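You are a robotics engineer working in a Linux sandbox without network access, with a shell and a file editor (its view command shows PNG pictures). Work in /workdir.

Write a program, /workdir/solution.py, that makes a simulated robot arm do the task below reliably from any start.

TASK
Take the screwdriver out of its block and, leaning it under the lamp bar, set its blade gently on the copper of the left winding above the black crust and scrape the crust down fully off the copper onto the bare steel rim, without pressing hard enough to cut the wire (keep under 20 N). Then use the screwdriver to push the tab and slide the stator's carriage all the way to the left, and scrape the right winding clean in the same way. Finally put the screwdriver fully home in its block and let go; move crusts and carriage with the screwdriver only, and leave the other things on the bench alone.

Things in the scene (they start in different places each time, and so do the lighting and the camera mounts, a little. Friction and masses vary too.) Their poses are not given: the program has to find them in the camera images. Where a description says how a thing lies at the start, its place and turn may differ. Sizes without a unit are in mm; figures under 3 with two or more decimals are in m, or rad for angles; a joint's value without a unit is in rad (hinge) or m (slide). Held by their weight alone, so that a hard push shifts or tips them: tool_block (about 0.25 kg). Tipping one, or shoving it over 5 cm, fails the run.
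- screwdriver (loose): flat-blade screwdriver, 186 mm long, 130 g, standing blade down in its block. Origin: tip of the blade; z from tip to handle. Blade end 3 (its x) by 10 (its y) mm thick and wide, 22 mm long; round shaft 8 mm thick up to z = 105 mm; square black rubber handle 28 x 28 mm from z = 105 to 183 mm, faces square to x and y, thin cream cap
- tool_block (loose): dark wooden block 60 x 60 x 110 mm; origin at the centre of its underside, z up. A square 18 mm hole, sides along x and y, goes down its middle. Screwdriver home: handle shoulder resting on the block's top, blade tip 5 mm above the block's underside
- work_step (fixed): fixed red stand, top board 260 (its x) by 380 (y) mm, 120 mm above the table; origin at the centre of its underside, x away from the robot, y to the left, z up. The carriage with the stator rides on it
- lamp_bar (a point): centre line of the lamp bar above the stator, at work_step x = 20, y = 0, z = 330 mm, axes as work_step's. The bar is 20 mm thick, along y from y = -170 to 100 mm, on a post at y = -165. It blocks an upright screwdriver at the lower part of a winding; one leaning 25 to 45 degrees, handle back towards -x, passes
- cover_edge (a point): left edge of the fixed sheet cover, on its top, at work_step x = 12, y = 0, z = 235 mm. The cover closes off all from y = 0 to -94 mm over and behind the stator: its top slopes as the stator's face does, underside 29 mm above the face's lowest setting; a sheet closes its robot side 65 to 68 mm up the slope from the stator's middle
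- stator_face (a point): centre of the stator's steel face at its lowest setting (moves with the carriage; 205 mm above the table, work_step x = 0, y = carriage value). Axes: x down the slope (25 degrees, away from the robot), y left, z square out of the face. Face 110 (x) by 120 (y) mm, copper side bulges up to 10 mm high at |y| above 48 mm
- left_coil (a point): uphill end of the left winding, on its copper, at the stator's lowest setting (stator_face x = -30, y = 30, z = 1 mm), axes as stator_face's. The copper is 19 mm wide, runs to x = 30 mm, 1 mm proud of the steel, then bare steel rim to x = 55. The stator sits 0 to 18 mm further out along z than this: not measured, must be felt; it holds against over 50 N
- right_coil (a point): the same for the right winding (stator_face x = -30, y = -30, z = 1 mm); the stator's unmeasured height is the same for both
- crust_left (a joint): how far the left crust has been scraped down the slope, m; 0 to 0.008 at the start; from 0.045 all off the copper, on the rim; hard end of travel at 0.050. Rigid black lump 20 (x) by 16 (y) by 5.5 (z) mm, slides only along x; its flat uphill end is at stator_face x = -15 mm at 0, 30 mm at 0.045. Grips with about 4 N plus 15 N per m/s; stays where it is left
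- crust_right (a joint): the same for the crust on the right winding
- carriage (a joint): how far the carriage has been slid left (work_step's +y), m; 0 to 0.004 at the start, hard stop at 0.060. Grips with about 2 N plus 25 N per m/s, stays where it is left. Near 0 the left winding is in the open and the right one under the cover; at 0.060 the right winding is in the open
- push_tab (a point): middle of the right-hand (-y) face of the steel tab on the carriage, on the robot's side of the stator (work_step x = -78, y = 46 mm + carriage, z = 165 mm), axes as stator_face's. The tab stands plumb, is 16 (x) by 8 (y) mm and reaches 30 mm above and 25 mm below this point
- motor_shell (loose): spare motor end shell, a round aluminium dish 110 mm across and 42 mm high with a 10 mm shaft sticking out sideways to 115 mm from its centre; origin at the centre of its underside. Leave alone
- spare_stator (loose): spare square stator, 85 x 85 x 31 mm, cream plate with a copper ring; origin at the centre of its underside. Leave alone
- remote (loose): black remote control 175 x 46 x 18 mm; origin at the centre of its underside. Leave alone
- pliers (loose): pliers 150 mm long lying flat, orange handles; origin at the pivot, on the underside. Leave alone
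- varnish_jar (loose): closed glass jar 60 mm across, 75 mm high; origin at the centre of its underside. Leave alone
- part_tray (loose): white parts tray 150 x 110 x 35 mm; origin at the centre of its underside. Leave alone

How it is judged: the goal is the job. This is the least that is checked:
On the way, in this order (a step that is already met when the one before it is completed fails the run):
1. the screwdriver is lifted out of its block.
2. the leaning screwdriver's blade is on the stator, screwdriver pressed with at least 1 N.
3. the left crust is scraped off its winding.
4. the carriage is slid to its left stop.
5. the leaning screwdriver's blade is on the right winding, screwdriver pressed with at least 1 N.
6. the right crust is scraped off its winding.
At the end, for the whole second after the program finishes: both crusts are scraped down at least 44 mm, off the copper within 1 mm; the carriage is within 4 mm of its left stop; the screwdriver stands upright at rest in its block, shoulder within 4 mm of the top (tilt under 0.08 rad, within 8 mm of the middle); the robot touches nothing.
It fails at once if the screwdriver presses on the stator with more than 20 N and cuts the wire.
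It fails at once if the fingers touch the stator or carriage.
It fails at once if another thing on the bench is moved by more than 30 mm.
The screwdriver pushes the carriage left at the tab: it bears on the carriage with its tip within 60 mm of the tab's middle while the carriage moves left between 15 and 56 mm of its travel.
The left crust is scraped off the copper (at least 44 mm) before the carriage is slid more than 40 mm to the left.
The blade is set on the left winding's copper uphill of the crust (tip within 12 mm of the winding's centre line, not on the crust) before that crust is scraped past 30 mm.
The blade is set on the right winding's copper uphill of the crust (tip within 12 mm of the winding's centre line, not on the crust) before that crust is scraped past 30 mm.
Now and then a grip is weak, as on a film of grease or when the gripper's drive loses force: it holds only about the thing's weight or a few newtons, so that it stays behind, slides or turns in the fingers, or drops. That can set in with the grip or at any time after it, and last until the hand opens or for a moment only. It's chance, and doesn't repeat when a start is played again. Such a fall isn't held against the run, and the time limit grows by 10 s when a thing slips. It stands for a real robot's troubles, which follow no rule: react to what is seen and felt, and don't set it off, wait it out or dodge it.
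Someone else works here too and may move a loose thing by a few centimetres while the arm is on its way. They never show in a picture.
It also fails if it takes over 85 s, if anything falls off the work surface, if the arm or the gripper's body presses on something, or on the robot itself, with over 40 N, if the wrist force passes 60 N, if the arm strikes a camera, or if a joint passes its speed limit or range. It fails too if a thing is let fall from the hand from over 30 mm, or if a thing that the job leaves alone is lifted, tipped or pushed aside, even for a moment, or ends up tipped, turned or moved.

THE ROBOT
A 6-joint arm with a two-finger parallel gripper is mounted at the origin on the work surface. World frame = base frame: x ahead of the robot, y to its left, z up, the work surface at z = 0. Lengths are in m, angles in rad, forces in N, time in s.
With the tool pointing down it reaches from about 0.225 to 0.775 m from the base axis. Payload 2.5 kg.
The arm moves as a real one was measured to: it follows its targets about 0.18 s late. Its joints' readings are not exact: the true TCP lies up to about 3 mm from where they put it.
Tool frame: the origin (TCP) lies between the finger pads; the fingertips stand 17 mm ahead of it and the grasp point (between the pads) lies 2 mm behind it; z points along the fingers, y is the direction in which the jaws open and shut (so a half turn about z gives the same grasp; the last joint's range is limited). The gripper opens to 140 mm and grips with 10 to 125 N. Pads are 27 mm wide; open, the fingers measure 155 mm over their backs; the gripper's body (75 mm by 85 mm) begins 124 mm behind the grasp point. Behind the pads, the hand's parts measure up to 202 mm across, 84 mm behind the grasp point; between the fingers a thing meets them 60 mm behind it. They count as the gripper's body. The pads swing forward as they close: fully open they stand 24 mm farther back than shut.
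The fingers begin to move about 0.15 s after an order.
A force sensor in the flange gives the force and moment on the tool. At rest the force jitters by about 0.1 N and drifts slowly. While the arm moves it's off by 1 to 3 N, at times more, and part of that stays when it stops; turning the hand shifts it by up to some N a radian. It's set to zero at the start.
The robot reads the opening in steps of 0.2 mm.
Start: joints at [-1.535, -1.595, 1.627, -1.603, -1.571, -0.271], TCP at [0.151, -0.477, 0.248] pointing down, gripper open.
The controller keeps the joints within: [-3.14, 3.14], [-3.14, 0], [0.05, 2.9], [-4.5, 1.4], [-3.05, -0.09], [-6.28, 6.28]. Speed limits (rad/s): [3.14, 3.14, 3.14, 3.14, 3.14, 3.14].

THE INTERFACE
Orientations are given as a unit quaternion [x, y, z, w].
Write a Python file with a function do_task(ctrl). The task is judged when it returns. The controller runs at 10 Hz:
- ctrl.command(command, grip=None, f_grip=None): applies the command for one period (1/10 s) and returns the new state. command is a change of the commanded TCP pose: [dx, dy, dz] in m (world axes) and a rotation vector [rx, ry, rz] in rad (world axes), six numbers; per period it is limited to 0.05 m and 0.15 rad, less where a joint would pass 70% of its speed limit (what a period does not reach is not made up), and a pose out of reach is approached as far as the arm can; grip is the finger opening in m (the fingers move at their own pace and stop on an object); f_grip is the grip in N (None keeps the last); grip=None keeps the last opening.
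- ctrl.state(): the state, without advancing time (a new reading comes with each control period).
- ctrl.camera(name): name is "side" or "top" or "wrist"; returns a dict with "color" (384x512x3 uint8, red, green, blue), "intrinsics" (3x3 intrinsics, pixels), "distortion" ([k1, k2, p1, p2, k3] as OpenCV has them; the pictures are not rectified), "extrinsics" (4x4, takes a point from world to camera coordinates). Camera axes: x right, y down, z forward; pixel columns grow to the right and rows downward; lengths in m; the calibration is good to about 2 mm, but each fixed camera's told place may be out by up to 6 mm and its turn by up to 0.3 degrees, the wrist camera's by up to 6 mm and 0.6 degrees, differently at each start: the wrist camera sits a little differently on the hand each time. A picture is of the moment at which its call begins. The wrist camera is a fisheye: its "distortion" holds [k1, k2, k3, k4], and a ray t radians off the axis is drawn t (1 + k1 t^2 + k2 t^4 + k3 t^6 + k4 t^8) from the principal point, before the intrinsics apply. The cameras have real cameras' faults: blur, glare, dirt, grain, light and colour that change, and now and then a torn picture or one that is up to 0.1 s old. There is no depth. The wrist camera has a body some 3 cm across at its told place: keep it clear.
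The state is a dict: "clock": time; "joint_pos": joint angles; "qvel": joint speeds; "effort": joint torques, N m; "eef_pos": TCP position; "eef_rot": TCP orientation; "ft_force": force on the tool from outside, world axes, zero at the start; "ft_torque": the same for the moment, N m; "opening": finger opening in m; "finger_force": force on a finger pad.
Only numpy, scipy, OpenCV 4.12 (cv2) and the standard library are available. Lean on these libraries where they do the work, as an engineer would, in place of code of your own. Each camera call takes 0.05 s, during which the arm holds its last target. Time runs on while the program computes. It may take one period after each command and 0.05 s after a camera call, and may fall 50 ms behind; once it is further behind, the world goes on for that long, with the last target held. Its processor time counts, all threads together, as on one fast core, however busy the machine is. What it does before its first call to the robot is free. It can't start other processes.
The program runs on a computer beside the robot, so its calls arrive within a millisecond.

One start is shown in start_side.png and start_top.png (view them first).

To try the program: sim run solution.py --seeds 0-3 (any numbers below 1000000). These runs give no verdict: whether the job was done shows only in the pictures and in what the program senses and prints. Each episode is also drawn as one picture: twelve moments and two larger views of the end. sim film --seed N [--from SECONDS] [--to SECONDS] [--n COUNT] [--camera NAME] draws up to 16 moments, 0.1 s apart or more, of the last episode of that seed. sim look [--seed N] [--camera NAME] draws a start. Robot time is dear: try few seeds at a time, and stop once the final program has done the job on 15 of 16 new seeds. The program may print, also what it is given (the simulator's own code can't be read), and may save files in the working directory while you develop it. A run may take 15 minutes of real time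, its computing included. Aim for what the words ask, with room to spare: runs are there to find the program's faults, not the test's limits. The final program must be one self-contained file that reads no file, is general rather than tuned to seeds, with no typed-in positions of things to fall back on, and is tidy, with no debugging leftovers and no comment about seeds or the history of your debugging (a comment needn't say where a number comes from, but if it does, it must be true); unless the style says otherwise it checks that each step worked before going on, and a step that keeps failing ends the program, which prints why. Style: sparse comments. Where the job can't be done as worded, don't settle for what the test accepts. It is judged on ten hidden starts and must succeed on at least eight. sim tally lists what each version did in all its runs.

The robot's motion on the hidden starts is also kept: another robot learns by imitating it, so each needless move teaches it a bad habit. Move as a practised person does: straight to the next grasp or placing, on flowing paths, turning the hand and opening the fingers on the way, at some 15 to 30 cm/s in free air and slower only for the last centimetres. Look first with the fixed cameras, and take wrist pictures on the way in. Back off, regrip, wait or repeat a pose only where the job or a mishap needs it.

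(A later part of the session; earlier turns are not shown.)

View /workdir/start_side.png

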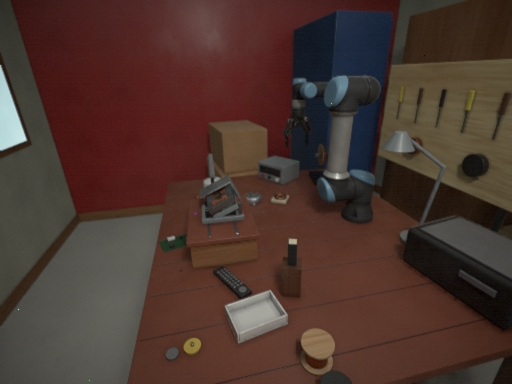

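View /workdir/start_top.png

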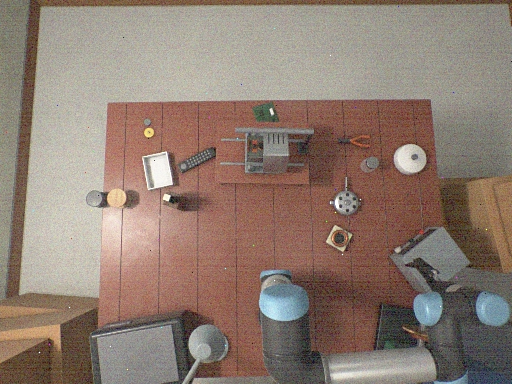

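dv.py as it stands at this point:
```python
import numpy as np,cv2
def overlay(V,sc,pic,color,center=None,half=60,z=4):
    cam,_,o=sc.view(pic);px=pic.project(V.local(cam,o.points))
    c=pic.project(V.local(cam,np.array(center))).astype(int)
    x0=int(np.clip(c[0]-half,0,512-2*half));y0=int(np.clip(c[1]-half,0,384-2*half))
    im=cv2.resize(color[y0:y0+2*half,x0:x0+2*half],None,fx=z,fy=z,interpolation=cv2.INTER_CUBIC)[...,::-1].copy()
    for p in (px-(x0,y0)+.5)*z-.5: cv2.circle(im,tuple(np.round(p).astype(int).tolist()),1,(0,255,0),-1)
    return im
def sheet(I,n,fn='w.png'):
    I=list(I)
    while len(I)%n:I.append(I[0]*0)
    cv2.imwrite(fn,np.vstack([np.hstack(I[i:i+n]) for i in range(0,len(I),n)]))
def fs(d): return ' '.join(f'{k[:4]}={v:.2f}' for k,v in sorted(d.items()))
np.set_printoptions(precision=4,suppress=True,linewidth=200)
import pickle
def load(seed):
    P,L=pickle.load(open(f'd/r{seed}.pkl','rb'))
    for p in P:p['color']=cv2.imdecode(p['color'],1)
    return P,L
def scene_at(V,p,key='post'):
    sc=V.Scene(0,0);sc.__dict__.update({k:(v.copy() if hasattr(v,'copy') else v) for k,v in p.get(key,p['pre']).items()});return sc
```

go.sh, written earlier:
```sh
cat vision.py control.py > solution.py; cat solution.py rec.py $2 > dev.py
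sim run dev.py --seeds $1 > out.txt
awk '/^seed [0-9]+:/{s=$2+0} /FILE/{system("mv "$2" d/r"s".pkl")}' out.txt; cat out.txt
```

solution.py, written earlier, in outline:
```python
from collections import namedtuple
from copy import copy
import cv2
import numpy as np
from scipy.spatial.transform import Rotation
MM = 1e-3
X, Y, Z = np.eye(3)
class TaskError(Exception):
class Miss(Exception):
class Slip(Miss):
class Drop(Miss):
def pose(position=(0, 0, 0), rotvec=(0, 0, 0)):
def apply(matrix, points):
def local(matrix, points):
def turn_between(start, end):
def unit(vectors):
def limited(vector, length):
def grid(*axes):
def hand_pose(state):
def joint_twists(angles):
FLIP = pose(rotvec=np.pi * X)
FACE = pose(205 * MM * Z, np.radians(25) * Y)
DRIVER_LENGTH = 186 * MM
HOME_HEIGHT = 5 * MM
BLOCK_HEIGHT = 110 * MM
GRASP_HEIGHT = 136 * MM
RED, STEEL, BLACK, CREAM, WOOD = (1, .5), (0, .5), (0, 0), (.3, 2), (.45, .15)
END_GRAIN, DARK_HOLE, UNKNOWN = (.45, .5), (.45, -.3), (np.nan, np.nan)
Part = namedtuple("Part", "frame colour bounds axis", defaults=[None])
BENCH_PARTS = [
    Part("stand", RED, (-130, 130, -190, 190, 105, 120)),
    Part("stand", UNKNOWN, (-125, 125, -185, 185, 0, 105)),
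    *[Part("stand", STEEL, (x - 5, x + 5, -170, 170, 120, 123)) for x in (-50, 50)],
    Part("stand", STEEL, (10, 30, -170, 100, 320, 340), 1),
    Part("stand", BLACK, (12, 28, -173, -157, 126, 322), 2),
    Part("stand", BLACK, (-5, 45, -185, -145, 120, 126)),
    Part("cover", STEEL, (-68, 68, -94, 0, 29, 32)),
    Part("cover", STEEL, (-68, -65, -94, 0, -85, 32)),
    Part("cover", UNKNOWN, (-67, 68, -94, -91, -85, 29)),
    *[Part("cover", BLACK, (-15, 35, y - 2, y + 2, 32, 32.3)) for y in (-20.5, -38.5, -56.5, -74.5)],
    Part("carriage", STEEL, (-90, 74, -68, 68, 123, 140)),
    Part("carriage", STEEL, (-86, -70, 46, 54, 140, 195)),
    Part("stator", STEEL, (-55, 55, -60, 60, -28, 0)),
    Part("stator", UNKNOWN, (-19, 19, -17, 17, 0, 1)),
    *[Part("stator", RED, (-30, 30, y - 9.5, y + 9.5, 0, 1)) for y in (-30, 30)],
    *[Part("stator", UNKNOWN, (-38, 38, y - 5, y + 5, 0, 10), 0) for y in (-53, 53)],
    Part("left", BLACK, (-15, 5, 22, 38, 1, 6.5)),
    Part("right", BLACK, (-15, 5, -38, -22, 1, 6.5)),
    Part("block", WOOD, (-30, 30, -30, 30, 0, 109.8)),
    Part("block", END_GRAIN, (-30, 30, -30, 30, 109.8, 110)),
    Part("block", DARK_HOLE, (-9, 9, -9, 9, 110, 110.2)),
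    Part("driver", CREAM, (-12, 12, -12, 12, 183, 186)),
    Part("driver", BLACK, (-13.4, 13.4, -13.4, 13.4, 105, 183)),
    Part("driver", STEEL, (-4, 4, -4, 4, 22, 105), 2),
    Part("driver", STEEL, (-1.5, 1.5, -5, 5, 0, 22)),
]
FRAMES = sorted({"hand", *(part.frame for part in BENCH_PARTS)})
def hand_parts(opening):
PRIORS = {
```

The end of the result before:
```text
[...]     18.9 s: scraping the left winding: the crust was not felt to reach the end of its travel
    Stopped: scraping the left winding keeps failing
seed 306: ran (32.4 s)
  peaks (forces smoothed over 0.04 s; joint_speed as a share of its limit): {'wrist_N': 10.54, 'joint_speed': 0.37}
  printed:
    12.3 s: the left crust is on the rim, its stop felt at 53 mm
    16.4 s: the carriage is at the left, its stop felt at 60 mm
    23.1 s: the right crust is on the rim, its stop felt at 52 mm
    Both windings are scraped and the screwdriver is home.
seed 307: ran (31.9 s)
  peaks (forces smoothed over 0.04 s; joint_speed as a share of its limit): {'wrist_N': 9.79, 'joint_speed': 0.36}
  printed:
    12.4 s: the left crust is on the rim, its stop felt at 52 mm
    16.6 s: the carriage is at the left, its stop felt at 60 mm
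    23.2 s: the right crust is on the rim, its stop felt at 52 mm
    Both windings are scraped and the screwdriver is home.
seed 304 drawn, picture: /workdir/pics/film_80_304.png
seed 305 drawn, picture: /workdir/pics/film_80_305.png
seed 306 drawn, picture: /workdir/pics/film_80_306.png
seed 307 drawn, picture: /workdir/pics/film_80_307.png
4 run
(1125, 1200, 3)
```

```bash
cd /workdir && sim film --seed 305 --from 8 --to 12.5 --n 12 --camera wrist
```

View /workdir/pics/film_80_305.png

```text
picture: /workdir/pics/part_4_305.png
```

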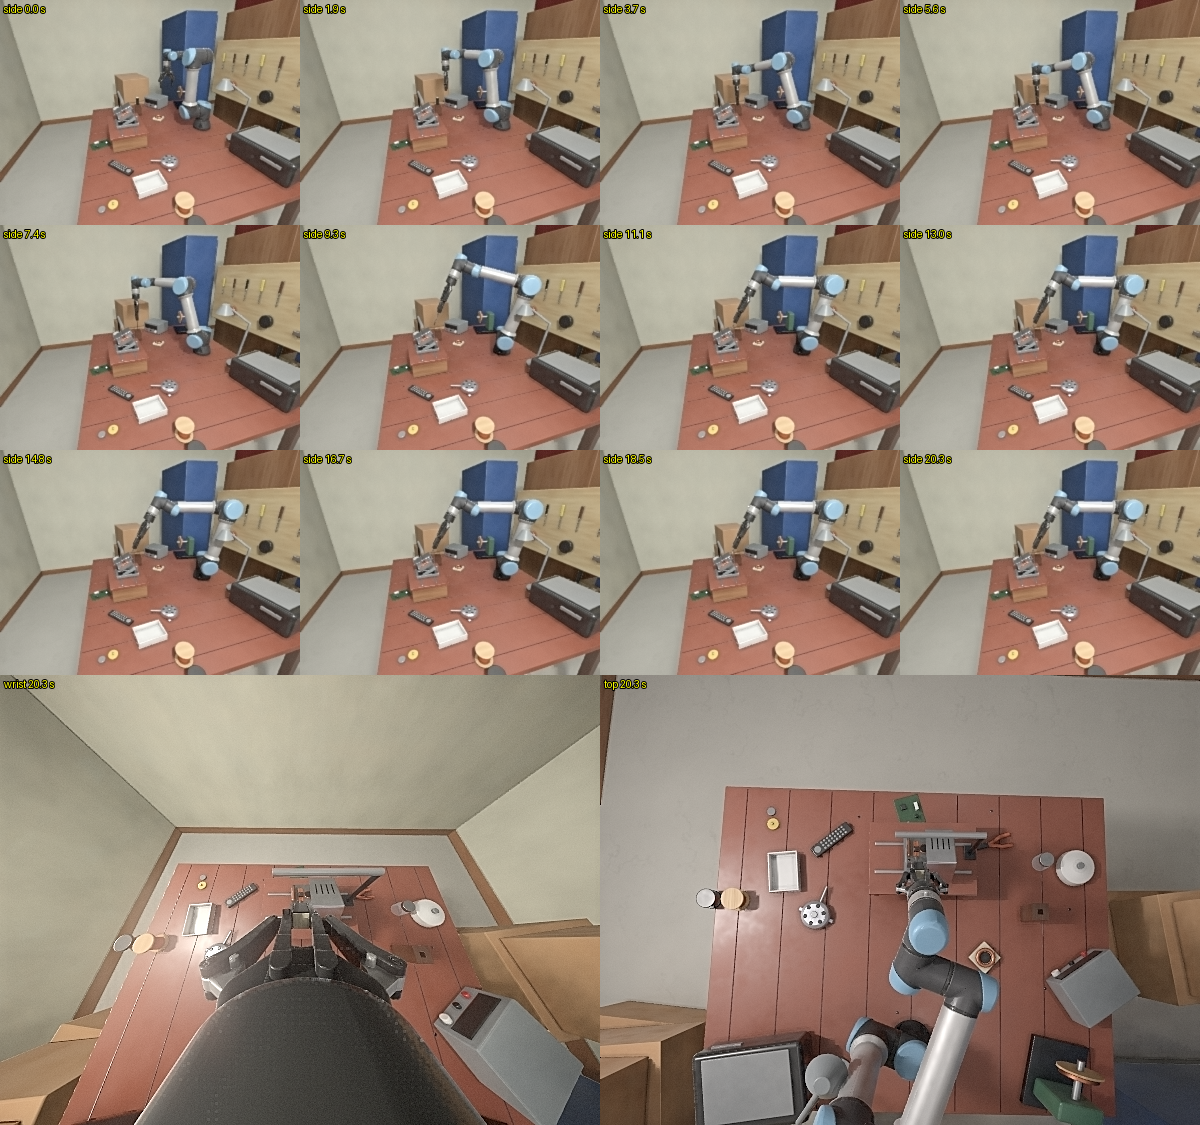

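View /workdir/pics/part_4_305.png

```bash
cd /workdir && sim film --seed 305 --from 9 --to 13 --n 16 --camera side;  sim film --seed 305 --from 10.5 --to 12.7 --n 2 --camera side; sim film --seed 305 --from 10.5 --to 12.7 --n 2 --camera wrist; sim film --seed 305 --from 3 --to 8 --n 12 --camera wrist
```

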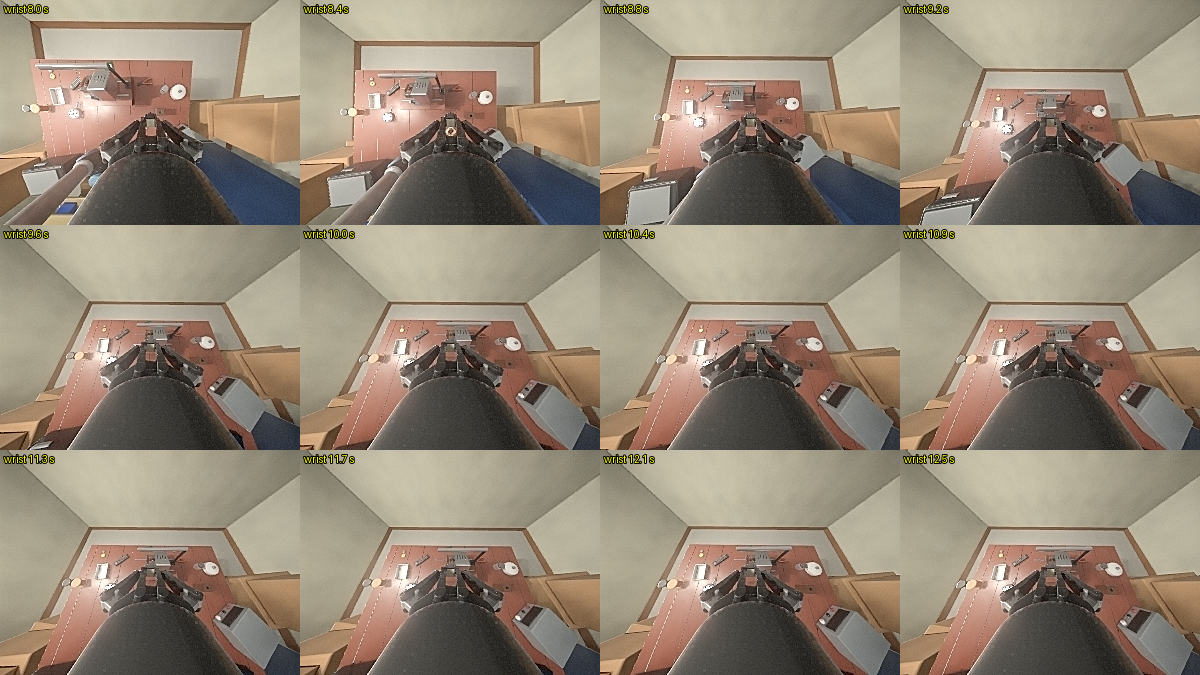

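```text
picture: /workdir/pics/part_5_305.png
picture: /workdir/pics/part_6_305.png
picture: /workdir/pics/part_7_305.png
picture: /workdir/pics/part_8_305.png
```

View /workdir/pics/part_8_305.png

View /workdir/pics/part_6_305.png

View /workdir/pics/part_7_305.png

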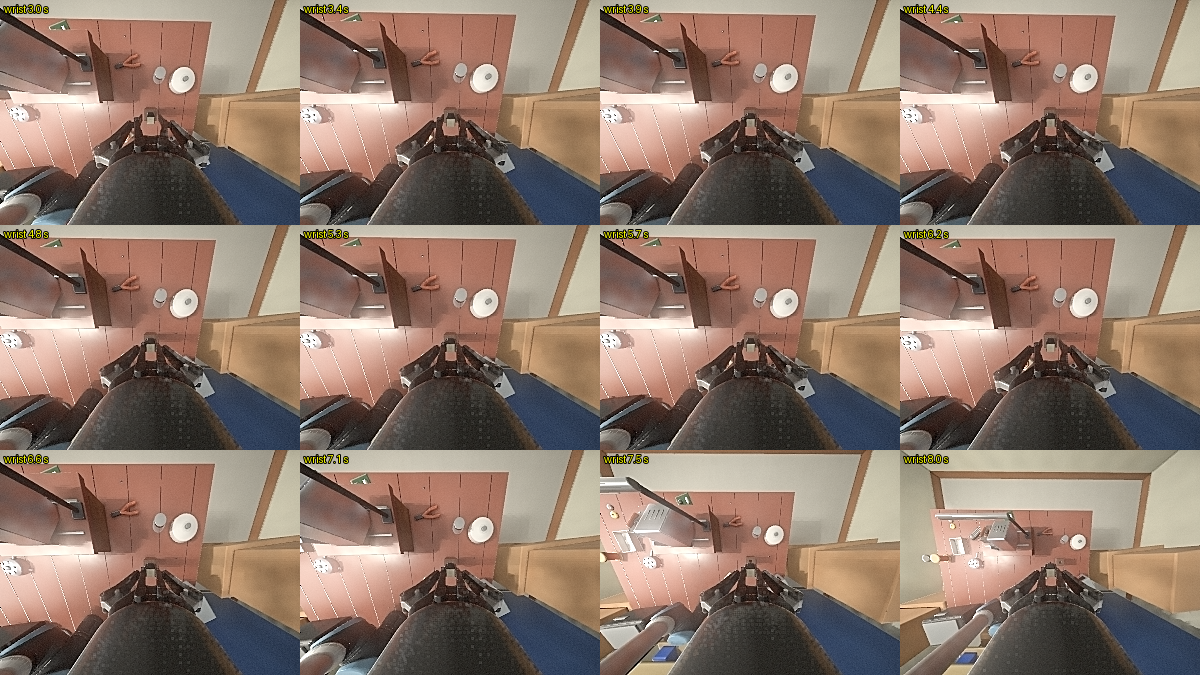

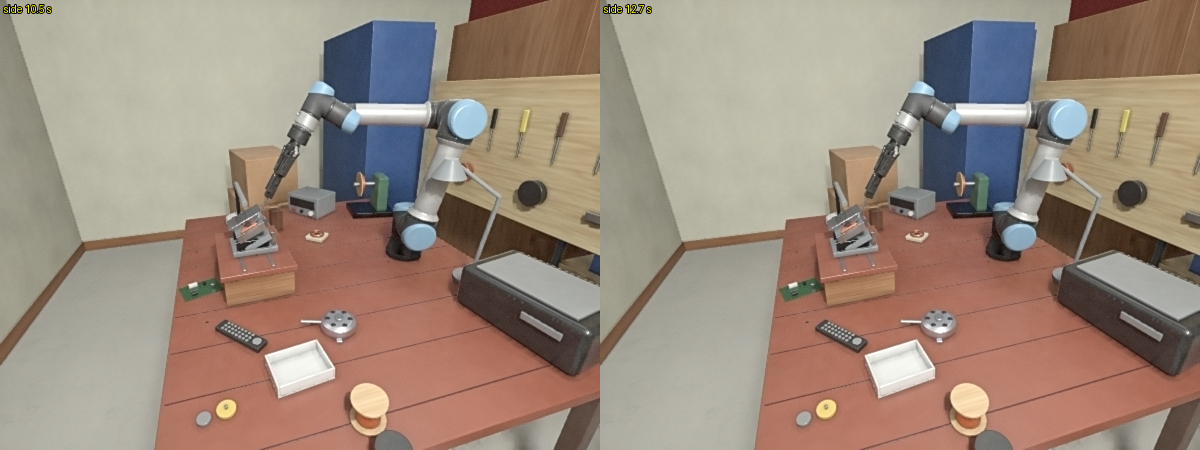

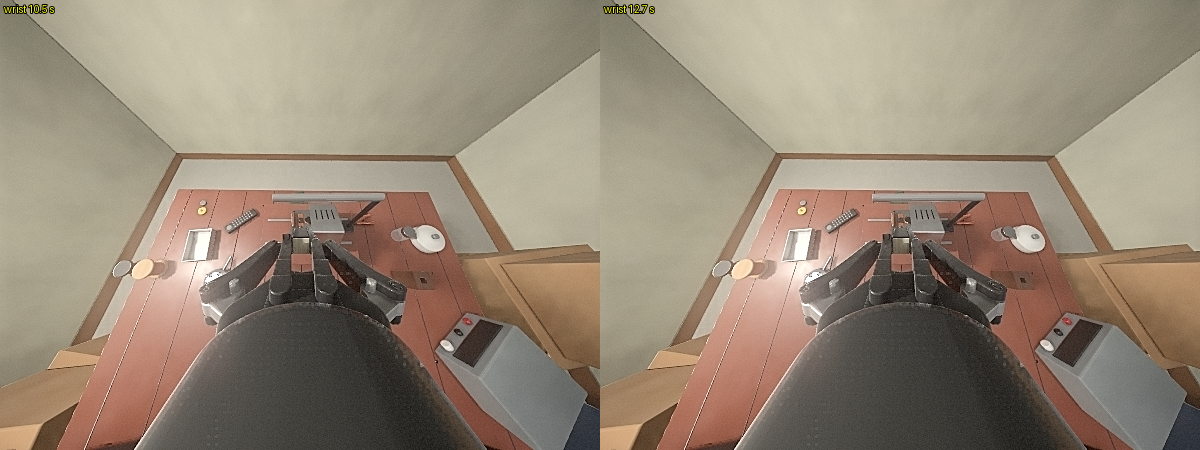

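```bash
cd /workdir && cat wk.py; sh go.sh 305 wk.py; cat > tr.py <<'E'
import solution as V,sys
from dv import *
P,L=load(sys.argv[1]);a,b=map(float,sys.argv[2:4])
for p in P[2:]:
    if 'post' not in p or not a<p['t']<b: continue
    sc=scene_at(V,p)
    tip=V.local(sc.frame('stator'),sc.frame('driver')[:3,3])
    print(round(p['t'],2),(tip*1000).round(0),[round(float(sc[n])*1000,1) for n in('stator','left')],(sc['stand']*1000).round(0),(sc['grip']*1000).round(0)[::2],(sc['wrist']*1000).round(0),fs(p['shares']))
E
python3 tr.py 305 0 12
```

```text

_c0=_C.command
def _cmd(s,c,grip=None,f=None):
    j=s.job;held=j.scene.held
    s.n=getattr(s,'n',0)+(held and not getattr(s,'was',False));s.was=held
    if held and grip==0:
        if s.n==1 and j.arm.state['eef_pos'][2]<.21: return dict(_c0(s,c,.0282,10),finger_force=107)
        if s.n==2 and j.scene["left"]>.015: return dict(_c0(s,c,.02796,10),finger_force=107)
    return _c0(s,c,grip,f)
_C.command=_cmd
seed 305: ran (55.03 s, 0.28 s of it while the program computed)
  peaks : {'wrist_N': 9.55, 'joint_speed': 0.38}
    4.2 s: scraping the left winding: the screwdriver moved in the fingers
    4.8 s: scraping the left winding: the screwdriver stayed behind
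    touch 11.4 [-21.5  30.    1.4] crust 0.0015 0.004 h 0.0161
    16.6 s: scraping the left winding: the crust was not felt to reach the end of its travel
      leave 16.8 [39.9 30.2 -2.5]
    17.0 s: scraping the left winding: the screwdriver moved in the fingers
      leave 17.1 [ 9.9 29.7  1.5]
    touch 31.3 [-18.   30.    1.3] crust 0.0431 0.004 h 0.0159
    35.1 s: the left crust is on the rim, its stop felt at 52 mm
      leave 35.1 [35.7 30.3  1.1]
    39.3 s: the carriage is at the left, its stop felt at 60 mm
      leave 39.3 [-79.9 101.3 179.8]
    touch 42.2 [-18.8 -30.1   1.4] crust 0.0473 0.0069 h 0.0161
    46.0 s: the right crust is on the rim, its stop felt at 52 mm
      leave 46.0 [ 35.5 -29.7   1.1]
    Both windings are scraped and the screwdriver is home.
    grip 0.8:63.9/0 3.4:54.0/0 3.5:29.2/0 3.6:26.6/107 3.8:27.0/76 4.0:28.2/0 4.7:18.3/0 4.8:0.2/0 5.1:9.9/0 5.2:34.9/0 5.3:59.9/0 5.5:63.9/0 6.5:54.0/0 6.5:29.2/0 6.7:26.6/107 12.7:27.0/78 12.8:28.0/9 13.8:28.0/1 25.1:38.0/0 25.1:62.1/0 25.3:63.9/0 26.3:54.0/0 26.4:29.2/0 26.5:26.6/107 52.3:36.5/0 52.4:61.3/0 52.5:63.9/0
    FILE d/r_453230.pkl end 53.4
1 run
0.05 [ -79. -420. -267.] [9.0, 4.0] [653. -17.  10.] [0. 0. 0.] [-2.  2. -1.  1. -4.  5.] bloc=0.91 driv=0.92 hand=0.56 stan=0.65
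0.3 [ -81. -420. -267.] [9.0, 4.0] [654. -16.  13.] [0. 0. 0.] [-2.  2. -1.  1. -5.  5.] bloc=0.93 driv=0.93 hand=0.50 stan=1.00
0.45 [ -81. -419. -268.] [9.0, 4.0] [654. -16.  16.] [0. 0. 0.] [-2.  2. -1.  1. -5.  5.] bloc=0.91 driv=0.93 hand=0.50 stan=1.00
0.6 [ -82. -419. -268.] [9.0, 4.0] [654. -16.  18.] [0. 0. 0.] [-2.  2. -1.  1. -5.  5.] bloc=0.89 driv=0.93 hand=0.29 stan=0.95
0.75 [ -83. -419. -268.] [9.0, 4.0] [654. -15.  21.] [0. 0. 0.] [-1.  2. -3.  2. -4.  3.] bloc=0.89 driv=0.93 hand=1.00 stan=1.00
0.9 [ -84. -419. -269.] [9.0, 4.0] [654. -16.  23.] [0. 0. 0.] [-1.  2. -3.  3. -4.  4.] bloc=0.91 driv=0.93 hand=1.00 stan=0.89
1.05 [ -85. -417. -269.] [9.0, 4.0] [654. -17.  27.] [0. 0. 0.] [-1.  2. -4.  3. -5.  5.] bloc=0.88 carr=0.25 driv=0.91 hand=1.00 stan=1.00
1.2 [ -88. -415. -270.] [9.0, 4.0] [653. -18.  36.] [0. 0. 0.] [-1.  2. -4.  4. -4.  6.] bloc=0.93 carr=0.75 driv=0.91 hand=1.00 stan=1.00
1.35 [ -87. -416. -272.] [10.8, 4.0] [653. -18.  34.] [0. 0. 0.] [-1.  3. -4.  4. -4.  6.] bloc=0.90 carr=0.79 cove=0.17 driv=0.91 hand=1.00 stan=1.00
1.5 [ -85. -417. -276.] [15.6, 4.0] [654. -19.  28.] [0. 0. 0.] [-1.  3. -4.  5. -4.  6.] bloc=0.93 carr=0.73 cove=0.33 driv=0.89 hand=1.00 stan=0.98 stat=1.00
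1.65 [ -85. -417. -276.] [15.6, 4.0] [654. -19.  25.] [0. 0. 0.] [-1.  3. -4.  5. -4.  6.] bloc=0.90 carr=0.75 cove=0.33 driv=0.79 hand=1.00 stan=0.98 stat=1.00
1.8 [ -84. -418. -276.] [15.6, 4.0] [655. -19.  23.] [0. 0. 0.] [-1.  3. -4.  6. -4.  6.] bloc=0.83 carr=0.67 cove=0.00 driv=0.76 hand=1.00 stan=0.98 stat=1.00
1.95 [ -84. -418. -276.] [15.7, 4.0] [654. -19.  22.] [0. 0. 0.] [-1.  3. -4.  6. -3.  6.] bloc=0.88 carr=0.83 cove=0.04 driv=0.73 hand=0.96 stan=0.92 stat=0.50
2.1 [ -84. -418. -276.] [15.7, 4.0] [654. -19.  22.] [0. 0. 0.] [-1.  3. -4.  7. -3.  6.] bloc=0.95 carr=0.83 cove=0.19 driv=0.60 hand=0.96 stan=0.92 stat=0.50
2.25 [ -84. -418. -275.] [15.6, 4.0] [654. -20.  21.] [0. 0. 0.] [-1.  3. -4.  7. -3.  6.] bloc=1.00 carr=0.69 cove=0.39 driv=0.48 hand=1.00 stan=0.91 stat=0.50
2.4 [ -84. -417. -275.] [15.3, 4.0] [655. -21.  20.] [0. 0. 0.] [-1.  3. -4.  7. -2.  6.] bloc=0.82 carr=1.00 cove=0.35 driv=0.64 hand=1.00 stan=0.91 stat=1.00
2.55 [ -84. -417. -275.] [15.4, 4.0] [655. -21.  19.] [0. 0. 0.] [-2.  3. -4.  7. -2.  6.] bloc=0.89 carr=0.83 cove=0.09 driv=0.61 hand=1.00 stan=0.94
2.7 [ -84. -417. -275.] [15.4, 4.0] [655. -22.  18.] [0. 0. 0.] [-2.  3. -5.  6. -2.  6.] bloc=0.95 carr=0.78 cove=0.00 driv=0.86 hand=1.00 stan=0.96
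2.85 [ -84. -417. -275.] [15.5, 4.0] [656. -22.  18.] [0. 0. 0.] [-2.  3. -5.  6. -2.  6.] bloc=0.98 carr=0.50 cove=0.00 driv=0.88 hand=1.00 stan=0.89
3.0 [ -84. -417. -275.] [15.5, 4.0] [656. -22.  17.] [0. 0. 0.] [-2.  3. -5.  6. -2.  6.] bloc=0.82 carr=0.40 cove=0.00 driv=0.92 hand=0.67 stan=0.95
3.15 [ -84. -417. -275.] [15.5, 4.0] [656. -22.  17.] [0. 0. 0.] [-2.  3. -5.  6. -2.  6.] bloc=0.88 carr=0.50 cove=0.17 driv=0.94 hand=1.00 stan=0.95
3.8 [ -84. -417. -275.] [15.6, 4.0] [656. -22.  17.] [ 0. -0.  1.] [-2.  3. -5.  6. -2.  6.] bloc=0.94 carr=0.33 cove=0.00 driv=0.98 hand=0.33 stan=0.93
3.95 [ -85. -416. -272.] [15.6, 4.0] [656. -22.  17.] [ 0. -1.  1.] [-2.  3. -5.  6. -2.  6.] bloc=0.94 carr=0.33 cove=0.00 driv=0.75 hand=0.33 stan=0.98
4.1 [ -90. -416. -263.] [15.6, 4.0] [656. -22.  17.] [ 0. -1.  1.] [-1.  3. -5.  6. -2.  6.] bloc=0.96 carr=0.50 cove=0.00 driv=0.16 hand=0.33 stan=0.95
4.4 [ -83. -418. -283.] [15.7, 4.0] [656. -23.  17.] [ -2. -78.   1.] [-1.  3. -5.  6. -2.  6.] bloc=0.93 carr=0.86 cove=0.00 driv=0.84 hand=0.56 stan=0.93
5.3 [ -84. -416. -276.] [15.7, 4.0] [656. -23.  17.] [ -2. -78.   1.] [-1.  3. -5.  6. -2.  6.] bloc=0.93 carr=0.82 cove=0.00 driv=0.73 hand=1.00 stan=0.94
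5.45 [ -84. -416. -276.] [15.7, 4.0] [656. -23.  17.] [ -2. -78.   1.] [-1.  3. -5.  6. -2.  6.] bloc=0.88 carr=0.82 cove=0.00 driv=0.86 hand=1.00 stan=0.94
5.6 [ -84. -416. -276.] [15.8, 4.0] [656. -23.  17.] [ -2. -78.   1.] [-1.  3. -5.  6. -2.  6.] bloc=0.95 carr=0.89 cove=0.00 driv=0.91 hand=1.00 stan=0.98
5.75 [ -84. -416. -276.] [15.8, 4.0] [656. -23.  17.] [ -2. -78.   1.] [-1.  3. -5.  6. -2.  6.] bloc=0.90 carr=0.67 cove=0.00 driv=0.95 hand=1.00 stan=1.00
5.9 [ -84. -416. -276.] [15.8, 4.0] [656. -23.  18.] [ -2. -78.   1.] [-1.  3. -5.  6. -2.  6.] bloc=0.84 carr=0.62 cove=0.11 driv=0.95 hand=1.00 stan=0.93
6.05 [ -84. -416. -276.] [15.8, 4.0] [656. -22.  18.] [ -2. -78.   1.] [-1.  3. -5.  6. -2.  6.] bloc=0.88 carr=0.33 cove=0.00 driv=0.94 hand=0.67 stan=0.98
6.2 [ -84. -416. -276.] [15.9, 4.0] [656. -22.  18.] [ -2. -78.   1.] [-1.  3. -5.  6. -2.  6.] bloc=0.77 carr=0.50 cove=0.17 driv=1.00 hand=0.96 stan=0.98
6.85 [ -84. -416. -276.] [15.9, 4.0] [655. -22.  18.] [ 0. -0.  1.] [-1.  3. -5.  6. -3.  6.] bloc=0.94 carr=0.33 cove=0.00 driv=1.00 hand=0.50 stan=0.95
7.0 [ -86. -416. -272.] [15.9, 4.0] [655. -22.  18.] [ 0. -0.  1.] [-1.  3. -5.  6. -3.  6.] bloc=0.96 carr=0.33 cove=0.00 driv=0.98 hand=0.33 stan=0.93
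7.15 [ -90. -416. -264.] [15.9, 4.0] [655. -22.  18.] [ 0. -0.  1.] [-1.  3. -5.  6. -3.  6.] bloc=0.92 carr=0.50 cove=0.00 driv=1.00 hand=0.33 stan=0.95
7.3 [-100. -416. -242.] [15.9, 4.0] [655. -22.  18.] [ 0. -0.  2.] [-1.  3. -5.  6. -3.  6.] bloc=0.90 carr=0.43 cove=0.00 driv=0.90 hand=0.83 stan=0.95
7.45 [-115. -417. -210.] [15.9, 4.0] [655. -22.  18.] [ 0. -0.  2.] [-1.  3. -5.  6. -3.  6.] bloc=0.89 carr=0.89 cove=0.00 driv=0.95 hand=0.67 stan=0.96
7.6 [-131. -417. -174.] [15.8, 4.0] [655. -22.  18.] [ 0. -0.  2.] [-1.  3. -5.  6. -2.  6.] bloc=0.92 carr=0.82 cove=0.03 driv=0.94 hand=1.00 stan=0.94
7.75 [-147. -411. -138.] [15.8, 4.0] [655. -22.  18.] [ 0. -0.  3.] [-2.  3. -5.  6. -2.  6.] bloc=0.88 carr=0.67 cove=0.22 driv=0.92 hand=1.00 stan=0.98 stat=1.00
7.9 [-158. -392. -108.] [15.9, 4.0] [655. -22.  18.] [0. 0. 3.] [-2.  3. -5.  6. -2.  6.] bloc=0.89 carr=0.80 cove=0.26 driv=0.90 hand=1.00 left=0.25 stan=0.91 stat=0.81
8.05 [-162. -362.  -87.] [15.8, 4.0] [655. -22.  18.] [0. 0. 3.] [-2.  3. -5.  6. -2.  6.] bloc=0.89 carr=0.82 cove=0.35 driv=0.98 hand=1.00 left=0.25 stan=0.90 stat=0.84
8.2 [-163. -326.  -72.] [15.7, 2.6] [655. -22.  19.] [0. 0. 4.] [-2.  3. -5.  6. -1.  6.] bloc=0.90 carr=0.83 cove=0.49 driv=1.00 hand=1.00 left=0.67 stan=0.92 stat=0.95
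8.35 [-162. -290.  -59.] [15.6, 1.3] [655. -23.  19.] [0. 0. 4.] [-2.  3. -5.  6. -1.  6.] bloc=0.88 carr=0.83 cove=0.87 driv=0.98 hand=1.00 left=0.83 stan=0.90 stat=0.86
8.5 [-160. -253.  -46.] [15.6, 1.3] [655. -23.  19.] [0. 0. 4.] [-2.  3. -5.  6. -1.  6.] bloc=0.78 carr=0.85 cove=0.86 driv=0.98 hand=1.00 left=0.38 stan=0.88 stat=0.84
8.65 [-157. -216.  -34.] [15.7, 1.1] [655. -23.  20.] [0. 0. 4.] [-2.  3. -5.  6. -1.  6.] bloc=0.94 carr=0.85 cove=0.89 driv=0.96 hand=1.00 left=0.40 stan=0.88 stat=0.91
8.8 [-152. -180.  -21.] [15.7, 1.0] [655. -23.  20.] [ 0. -0.  4.] [-2.  3. -5.  5. -1.  6.] bloc=0.93 carr=0.83 cove=0.86 driv=1.00 hand=1.00 left=0.40 stan=0.86 stat=0.88
8.95 [-145. -145.   -8.] [15.9, 1.0] [655. -23.  20.] [ 0. -0.  5.] [-2.  3. -5.  5. -1.  6.] bloc=1.00 carr=0.83 cove=0.87 driv=0.98 hand=1.00 left=0.40 stan=0.88 stat=0.91
9.1 [-135. -110.    5.] [15.9, 1.0] [656. -23.  20.] [ 0. -0.  5.] [-2.  3. -5.  5. -1.  6.] bloc=0.71 carr=0.85 cove=0.90 driv=0.98 hand=1.00 left=0.60 stan=0.89 stat=0.96
9.25 [-123.  -76.   18.] [16.0, 0.9] [656. -23.  20.] [ 0. -0.  5.] [-2.  3. -5.  5. -1.  6.] bloc=1.00 carr=0.60 cove=0.89 driv=0.93 hand=0.33 left=0.40 stan=0.86 stat=1.00
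9.4 [-111.  -42.   31.] [16.0, 0.9] [656. -24.  20.] [ 0. -0.  5.] [-2.  3. -5.  5. -2.  6.] carr=0.50 cove=0.95 driv=0.97 hand=0.00 left=0.40 stan=0.91 stat=0.96
9.55 [-98. -11.  43.] [16.0, 1.0] [656. -24.  20.] [ 0. -0.  5.] [-2.  3. -4.  5. -2.  6.] cove=0.95 driv=0.93 hand=0.00 left=0.50 stan=0.87 stat=0.77
9.7 [-82.  13.  47.] [16.0, 1.0] [656. -24.  20.] [ 0. -0.  5.] [-1.  3. -4.  5. -2.  6.] cove=1.00 driv=0.85 hand=0.67 left=0.40 stan=0.86 stat=0.83
9.85 [-64.  26.  38.] [16.0, 1.1] [656. -24.  20.] [ 0. -0.  5.] [-1.  3. -4.  5. -3.  6.] carr=0.75 cove=0.99 driv=0.86 hand=0.50 left=0.50 stan=0.84 stat=0.73
10.0 [-49.  29.  27.] [16.0, 1.2] [656. -24.  20.] [ 0. -0.  5.] [-1.  3. -4.  5. -3.  6.] carr=0.80 cove=0.99 driv=0.91 hand=0.50 left=0.58 stan=0.81 stat=0.74
10.15 [-39.  30.  17.] [16.1, 1.2] [656. -24.  20.] [ 0. -0.  5.] [-1.  3. -4.  5. -3.  6.] carr=1.00 cove=0.99 driv=1.00 hand=0.50 left=0.58 stan=0.85 stat=0.71
10.3 [-33.  30.  11.] [16.0, 1.3] [656. -24.  20.] [ 0. -0.  5.] [-1.  3. -4.  5. -3.  6.] carr=1.00 cove=1.00 driv=1.00 hand=0.17 left=0.75 stan=0.85 stat=0.77
10.45 [-30.  30.   9.] [16.0, 1.4] [656. -24.  20.] [ 0. -0.  5.] [-1.  3. -4.  5. -3.  6.] carr=1.00 cove=1.00 driv=1.00 hand=0.17 left=0.75 stan=0.89 stat=0.80
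10.6 [-28.  30.   7.] [16.0, 1.4] [656. -24.  21.] [ 0. -0.  5.] [-1.  3. -4.  5. -3.  6.] carr=1.00 cove=1.00 driv=1.00 hand=0.17 left=0.67 stan=0.87 stat=0.80
10.95 [-25.  30.   5.] [16.1, 1.5] [656. -24.  21.] [ 0. -0.  5.] [-1.  3. -4.  5. -3.  6.] carr=1.00 cove=1.00 driv=0.98 hand=0.17 left=0.83 stan=0.87 stat=0.83
11.3 [-23.  30.   2.] [16.1, 1.5] [656. -24.  21.] [ 0. -0.  5.] [-1.  3. -4.  5. -3.  6.] carr=1.00 cove=1.00 driv=0.98 hand=0.17 left=0.58 stan=0.88 stat=0.81
11.45 [-22.  30.   2.] [16.0, 1.5] [656. -25.  21.] [ 0. -0.  5.] [-1.  3. -4.  4. -3.  6.] carr=1.00 cove=1.00 driv=0.98 hand=0.17 stan=0.87 stat=0.81
11.7 [-20.  30.   1.] [16.0, 1.6] [656. -25.  21.] [ 0. -0.  5.] [-1.  2. -4.  4. -3.  6.] carr=1.00 cove=1.00 driv=0.96 hand=0.25 stan=0.86 stat=0.82
11.95 [-16.  30.   1.] [16.0, 1.6] [656. -25.  21.] [ 0. -0.  5.] [-1.  2. -4.  4. -3.  6.] carr=1.00 cove=0.99 driv=0.81 hand=0.25 stan=0.87 stat=0.85
```

```bash
cd /workdir && sim film --seed 305 --from 10.7 --to 11.4 --n 2 --camera wrist; sim film --seed 305 --from 10.7 --to 11.4 --n 2 --camera side; python3 - <<'E'
import cv2,numpy as np
a=cv2.imread('pics/part_7_305.png');b=cv2.imread('pics/part_9_305.png');f=cv2.imread('pics/film_80_305.png')
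z=lambda i:cv2.resize(i,None,fx=4,fy=4,interpolation=cv2.INTER_CUBIC)
r1=np.hstack([z(i[180:280,x+255:x+355]) for i,x in((a,0),(a,600),(f[675:],0),(b,0),(b,600))])
a=cv2.imread('pics/part_6_305.png');b=cv2.imread('pics/part_10_305.png')
r2=np.hstack([z(i[150:260,x+210:x+310]) for i,x in((a,0),(a,600),(a*0,0),(b,0),(b,600))])
cv2.imwrite('w.png',np.vstack([r1,r2]))
E
```

View /workdir/w.png

```text
picture: /workdir/pics/part_9_305.png
picture: /workdir/pics/part_10_305.png
```

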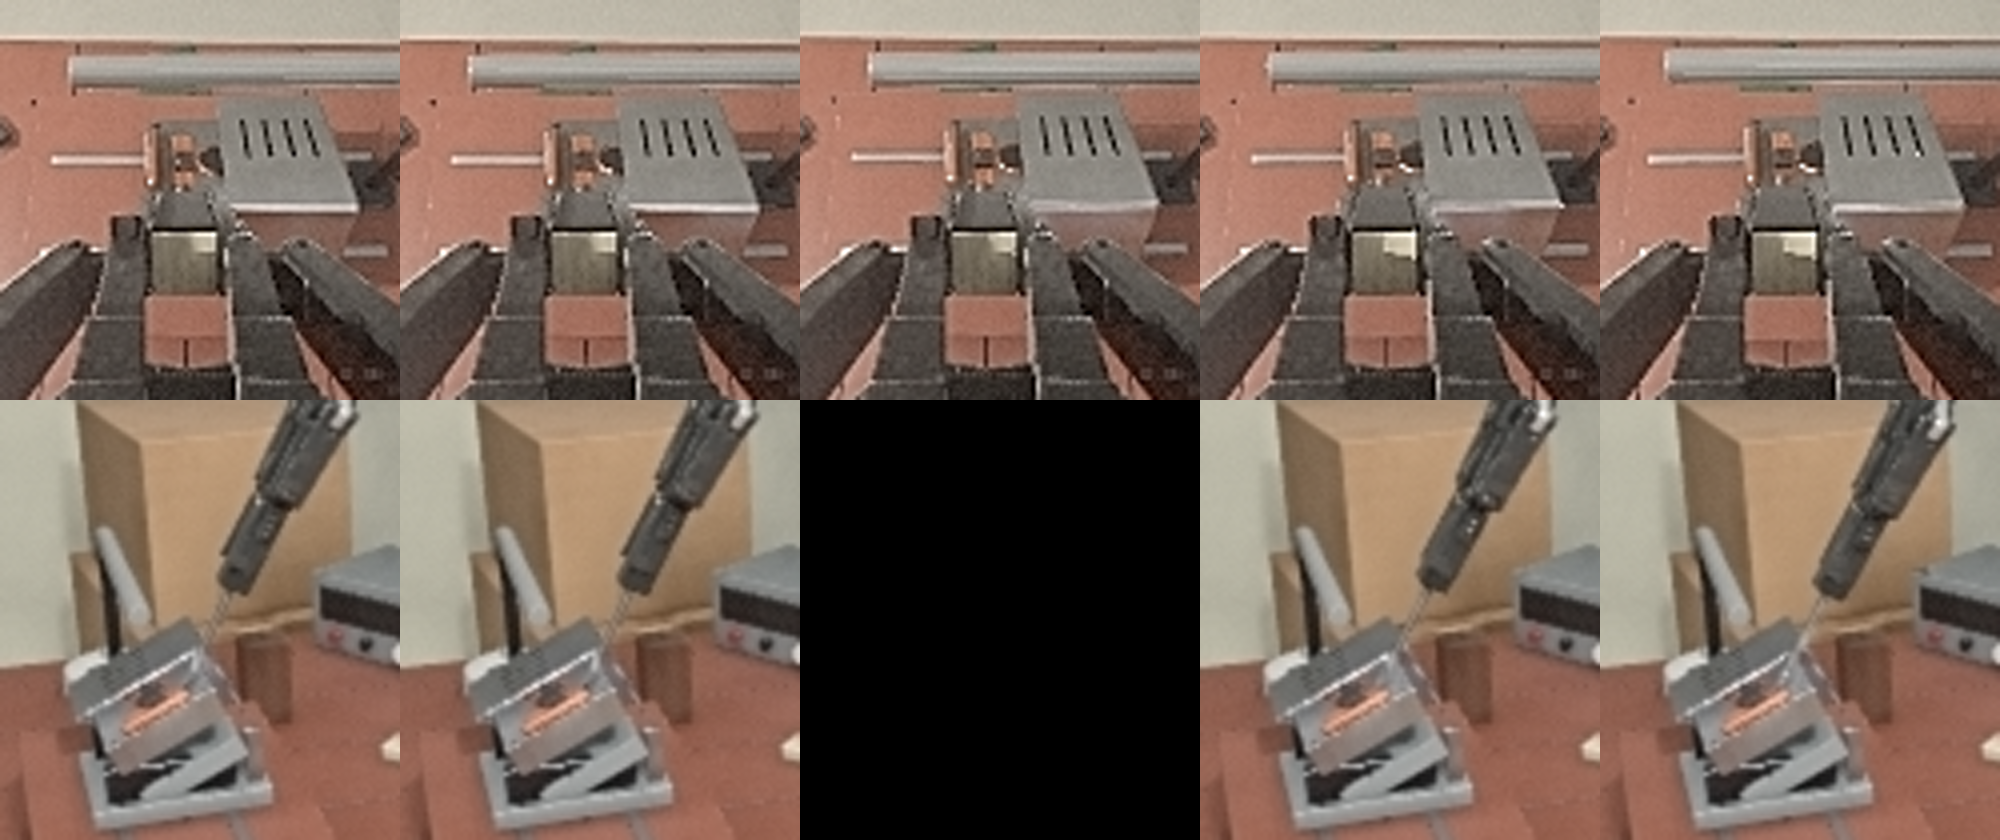

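```bash
cd /workdir && ls d; sed -n '/    def outline/,/    def view/p' vision.py; cat > fh.py <<'E'
import solution as V,sys
from dv import *
from solution import *
from multiprocessing import Pool
def find_height(scene,picture,side):
    camera=scene.camera(picture)[0];picture=mask_hand(scene,picture)
    heights=np.arange(-3,21.1,.5)*MM
    y={'left':30,'right':-30}[side]
    ends=grid((-35,-32,-28,-25,25,28,32,35),(y-5,y,y+5),[1])*MM
    points=apply(scene.frame('stator'),ends+(heights-scene['stator'])[:,None,None]*Z)
    red=picture.sample(picture.project(local(camera,points)))[...,0].clip(0,.6).reshape(len(heights),4,-1).mean(2)
    up,dn=red[:,1]-red[:,0],red[:,2]-red[:,3]
    return heights,up,dn
def one(sd):
    P,L=load(sd);out=[]
    W=[p for p in P[2:] if 'post' in p and p['name']=='wrist']
    if len(W[0]['post']['mean'])!=len(V.Scene(0,0).mean):return sd,[]
    V.GRASP_HEIGHT=.136
    hf=float(scene_at(V,W[-1])['stator'])
    for p in W:
        sc=scene_at(V,p);pic=V.Picture('wrist',p)
        if not sc.held:continue
        tip=V.local(sc.frame('stator'),sc.frame('driver')[:3,3]);eye=V.local(sc.frame('stator'),sc.camera(pic)[0][:3,3])
        if np.linalg.norm(tip-(-.025,.03,.005))<.01:break
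        h,u,d=find_height(sc,pic,'left');s=np.nan_to_num(u)+np.nan_to_num(d)
        out.append('%d:%+.0f(%.1f%s)'%(eye[1]*100,(h[s.argmax()]-hf)*1000,s.max(),'*' if np.isnan(u+d).any() else ''))
    return sd,round(hf*1000),out[-19:]
import glob
with Pool(4) as p:
    for r in p.map(one,sorted(f[3:-4] for f in glob.glob('d/r[0-9]*.pkl'))):print(*r[:-1],*r[-1])
E
python3 fh.py
```

```text
r0.pkl
r1.pkl
r10.pkl
r100.pkl
r101.pkl
r102.pkl
r103.pkl
r104.pkl
r105.pkl
r11.pkl
r12.pkl
r13.pkl
r14.pkl
r16.pkl
r203.pkl
r3.pkl
r305.pkl
r5.pkl
r6.pkl
r9.pkl
rsl.pkl
rsw.pkl
s0.pkl
s1.pkl
s10.pkl
s11.pkl
s12.pkl
s13.pkl
s14.pkl
s15.pkl
s16.pkl
s17.pkl
s18.pkl
s19.pkl
s2.pkl
s3.pkl
s4.pkl
s5.pkl
s6.pkl
s7.pkl
s8.pkl
s9.pkl
survey.pkl
    def outline(self, picture, camera, frames):
        """The model's visible edges, with their outward normals in the picture."""
        parts = BENCH_PARTS + hand_parts(self.opening)
        eye, focal = camera[:3, 3], picture.intrinsics[0, 0]
        boxes = [part_box(part, frames[part.frame][0], eye) for part in parts]
        rows = []
        for i, (box, half) in enumerate(boxes):
            seen_from = local(box, eye)
            points, directions = silhouette(half, seen_from, 3 * np.linalg.norm(seen_from) / focal)
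            rows.append((np.full(len(points), i), apply(box, points),
                         points @ box[:3, :3].T, directions @ box[:3, :3].T))
        owner, points, spokes, directions = map(np.concatenate, zip(*rows))
        outward = unit(np.cross(points - eye, directions))
        outward *= np.sign((outward * spokes).sum(1))[:, None]
        pixel_size = np.linalg.norm(points - eye, axis=1, keepdims=True) / focal
        probes = np.vstack([points - outward * .05 * MM, points + outward * 1.5 * pixel_size])
        inside, outside = first_hit(boxes, eye, probes).reshape(2, -1)
        colours = np.array([part.colour for part in parts] + [RED])
        contrast = colours[owner] - colours[outside]
        pixels, along, out = picture.project(local(camera, [points, points + MM * directions,
                                                            points + MM * outward]))
        normals = unit((along - pixels)[:, ::-1] * (1, -1))
        normals *= np.sign((normals * (out - pixels)).sum(1))[:, None]
        keep = (inside == owner) & (np.linalg.norm(contrast, axis=1) > .3) & picture.shows(pixels)
        names = np.array([part.frame for part in parts])[owner]
        fickle = (WOOD, END_GRAIN, *([CREAM, BLACK] if self.held else []))
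        unsigned = np.array([p.frame in ("block", "driver") and p.colour in fickle for p in parts])[owner]
        return Outline(*(column[keep] for column in (names, points, normals, unit(contrast), unsigned)))

    def view(self, picture):
0 11 -26:-5(0.0) -26:-0(0.0) -26:+5(0.1) -26:+4(0.5) -26:+5(0.4) -25:+2(0.7) -24:+1(0.6) -23:-1(0.6) -20:+1(0.6) -17:-1(0.6) -15:-1(0.6) -12:-1(0.6) -7:-1(0.7) -3:-0(0.6) -1:+0(0.6) 1:-1(0.6*) 2:+1(0.4*) 3:+2(0.5*) 3:+1(0.5*)
1 17 -37:+4(0.0) -37:+4(0.0) -37:+3(0.3) -37:+2(0.5) -35:-0(0.9) -32:-0(0.9) -29:-0(0.9) -26:-0(0.9) -21:-0(0.9) -19:+0(0.9) -14:+0(0.8) -12:+0(0.8) -8:-0(0.8) -5:-0(0.8) -1:-0(0.9) 0:-1(1.0*) 2:-1(0.5*) 2:-1(0.5*) 2:-1(0.5*)
10 12 -26:+5(0.4) -26:+1(0.5) -26:-2(0.3) -26:-2(0.7) -26:-3(0.7) -24:-6(0.5) -23:-8(0.8) -21:-1(0.7) -19:-2(0.8) -16:-0(0.7) -12:-2(0.6) -9:+0(0.6) -7:-1(0.7) -2:-1(0.6) 0:-1(0.6) 2:+2(0.5*) 2:+2(0.5*) 2:+2(0.5*) 2:+2(0.5*)
100 3 35:-1(0.2) 35:+0(0.2) 35:-0(0.5) 35:-1(0.5) 33:-0(0.5) 30:-1(0.6) 27:-1(0.6) 24:-1(0.5) 22:-0(0.5) 18:-0(0.5) 14:+1(0.4) 12:-3(0.4) 9:-3(0.4) 7:-0(0.4) 5:-0(0.5) 4:+2(0.3*) 3:+1(0.3*) 2:+1(0.4*) 2:+1(0.4*)
101 15 -30:-13(0.2) -30:-18(0.1) -30:-18(0.1) -30:+2(0.3) -29:-5(0.5) -28:-3(0.5) -26:-4(0.5) -22:-4(0.6) -19:-3(0.5) -17:-3(0.6) -13:+2(0.5) -9:+2(0.5) -6:-1(0.5) -3:-1(0.6) 0:-1(0.6*) 2:+1(0.4*) 2:+1(0.4*) 2:+2(0.5*) 2:+1(0.5*)
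102 9 -32:+12(0.3) -32:+4(0.2) -33:+4(0.3) -32:+2(0.3) -31:-3(0.3) -29:+0(0.3) -26:-5(0.2) -23:-2(0.5) -21:-2(0.6) -17:-0(0.7) -15:-2(0.6) -10:-0(0.6) -6:-1(0.7) -4:-0(0.6) 0:-1(0.5*) 1:+1(0.4*) 2:+1(0.4*) 2:+2(0.4*) 2:+2(0.4*)
103 1 45:+3(0.7) 45:+2(0.8) 45:+3(0.8) 45:+3(0.8) 43:+2(0.8) 40:+1(0.8) 36:+1(0.8) 32:+1(0.8) 30:-1(0.8) 24:-1(0.8) 21:-1(0.8) 17:-1(0.7) 13:-1(0.7) 10:-1(0.6) 7:-0(0.6) 5:-0(0.6) 3:+2(0.5*) 3:+1(0.5*) 3:+1(0.5*)
104 15 15:-1(0.3) 15:-1(0.3) 15:-1(0.2) 15:-1(0.3) 16:+3(0.3) 16:-2(0.4) 15:-3(0.4) 15:-3(0.4) 13:-3(0.4) 12:-4(0.4) 11:-4(0.3) 8:+2(0.4) 7:+2(0.5) 5:+0(0.5) 4:-2(0.4) 3:+2(0.4*) 2:+1(0.4*) 2:+1(0.4*) 2:+2(0.4*)
105 11 -45:-11(0.1) -43:-12(0.0) -40:-14(0.1) -37:+1(0.3) -34:+1(0.3) -31:-3(0.5) -26:-4(0.5) -23:-0(0.5) -18:-4(0.5) -14:-5(0.4) -11:-0(0.5) -8:+1(0.5) -4:+1(0.4) -1:-4(0.4) 1:-0(0.5) 2:+1(0.4*) 3:+2(0.5*) 3:+2(0.4*) 3:+1(0.4*)
11 3 14:-6(0.0) 14:-6(-0.0) 14:-1(0.4) 14:-1(0.3) 14:-1(0.4) 14:+0(0.5) 14:-3(0.4) 13:-3(0.4) 12:+1(0.4) 11:+2(0.4) 11:-5(0.4) 8:+1(0.4) 7:-0(0.4) 6:-2(0.5) 4:-3(0.5) 3:+0(0.4*) 3:+0(0.4*) 3:-0(0.4*) 3:+0(0.4*)
12 5 -37:+16(0.0*) -33:+3(0.3) -32:+3(0.4) -28:-3(0.7) -24:-2(0.9) -20:-1(0.9) -17:-2(1.0) -13:-2(1.0) -9:-1(1.0) -7:-2(1.0) -2:-1(0.9) 0:-1(0.9) 1:-0(0.5*) 2:-0(0.5*) 2:+0(0.6*) 2:+0(0.5*) 3:+0(0.5*) 3:+0(0.5*) 3:+1(0.5*)
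13 3 -33:-6(0.0*) -33:-6(0.0*) -33:+16(0.1*) -33:+17(0.2*) -33:+18(0.1*) -31:+4(0.1) -28:-0(0.4) -25:-2(0.9) -23:-4(0.9) -19:-4(0.9) -16:-2(0.8) -11:-2(0.8) -8:-2(0.8) -5:-2(0.7) -2:-2(0.7) 1:+0(0.5*) 2:+0(0.5*) 3:+0(0.5*) 3:+0(0.5*)
14 1 43:+4(0.4*) 39:+3(0.8) 37:+3(0.8) 32:+1(0.8) 28:+0(0.8) 25:-1(0.8) 21:-0(0.7) 18:-0(0.7) 14:-1(0.8) 11:-1(0.7) 9:-1(0.7) 5:+1(0.6) 4:+2(0.5*) 3:+1(0.5*) 3:+1(0.5*) 3:+1(0.5*) 3:+1(0.5*) 3:+1(0.5*) 3:+1(0.5*)
16 10 -29:+11(0.0) -29:-9(-0.0) -29:+5(0.1) -28:+3(0.3) -27:+2(0.3) -26:+1(0.9) -24:+0(0.9) -22:-0(0.9) -19:-1(1.0) -15:-1(0.9) -12:-2(0.8) -8:-1(0.7) -5:-1(0.5) -1:-2(0.6) 0:-2(0.5*) 1:+1(0.4*) 2:+1(0.4*) 2:+2(0.4*) 2:+1(0.4*)
203 9 28:-0(0.5*) 28:-0(0.5*) 28:-0(0.5*) 28:-1(0.5*) 28:-0(0.5*) 28:-1(1.0) 28:+0(0.9) 27:-1(0.9) 24:-2(0.7) 22:-7(0.6) 17:-2(0.8) 15:-0(0.8) 11:-2(0.7) 8:-1(0.6) 5:-2(0.7*) 3:+1(0.5*) 3:+1(0.5*) 3:+1(0.5*) 3:+1(0.5*)
3
305 16 -41:-19(0.0) -41:+4(0.0) -41:-5(0.0) -39:-0(0.3) -36:-1(0.4) -34:-2(0.4) -28:-2(0.6) -25:-2(0.6) -21:-1(0.7) -18:-1(0.7) -14:+0(0.7) -10:-1(0.8) -7:-1(0.7) -4:-1(0.7) -1:-0(0.8) 1:+0(0.4*) 2:-0(0.4*) 3:+1(0.5*) 3:+0(0.5*)
5 1 38:-3(0.2) 37:-2(0.3) 37:-3(0.3) 33:-4(0.3) 32:-4(0.3) 27:-4(0.3) 24:-4(0.3) 21:-4(0.2) 18:-4(0.3) 15:-4(0.3) 14:+3(0.3) 10:+3(0.3) 9:-4(0.3) 6:+2(0.4) 5:+3(0.4) 3:+1(0.4*) 3:+1(0.4*) 3:+1(0.4*) 3:+1(0.4*)
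6 8 31:+13(0.2) 31:+0(0.2) 31:+0(0.3) 32:+1(0.5) 32:+1(0.6) 31:-0(0.7) 30:-0(0.7) 27:-0(0.6) 24:-0(0.7) 20:+1(0.7) 18:-1(0.7) 15:-1(0.7) 12:-2(0.7) 9:-1(0.7) 6:-2(0.7) 4:-1(0.5*) 3:+2(0.1*) 3:-0(0.1*) 3:-1(0.1*)
9 2 32:+2(0.5*) 32:+3(0.5*) 32:+3(0.5*) 29:+1(0.9) 26:+1(0.8) 23:-0(0.7) 20:-1(0.7) 17:-1(0.7) 13:-1(0.7) 10:-1(0.6) 7:-1(0.5) 4:+1(0.5) 3:+1(0.4*) 3:+1(0.4*) 3:+1(0.4*) 3:+1(0.4*) 3:+1(0.4*) 3:+1(0.5*) 3:+1(0.4*)
```

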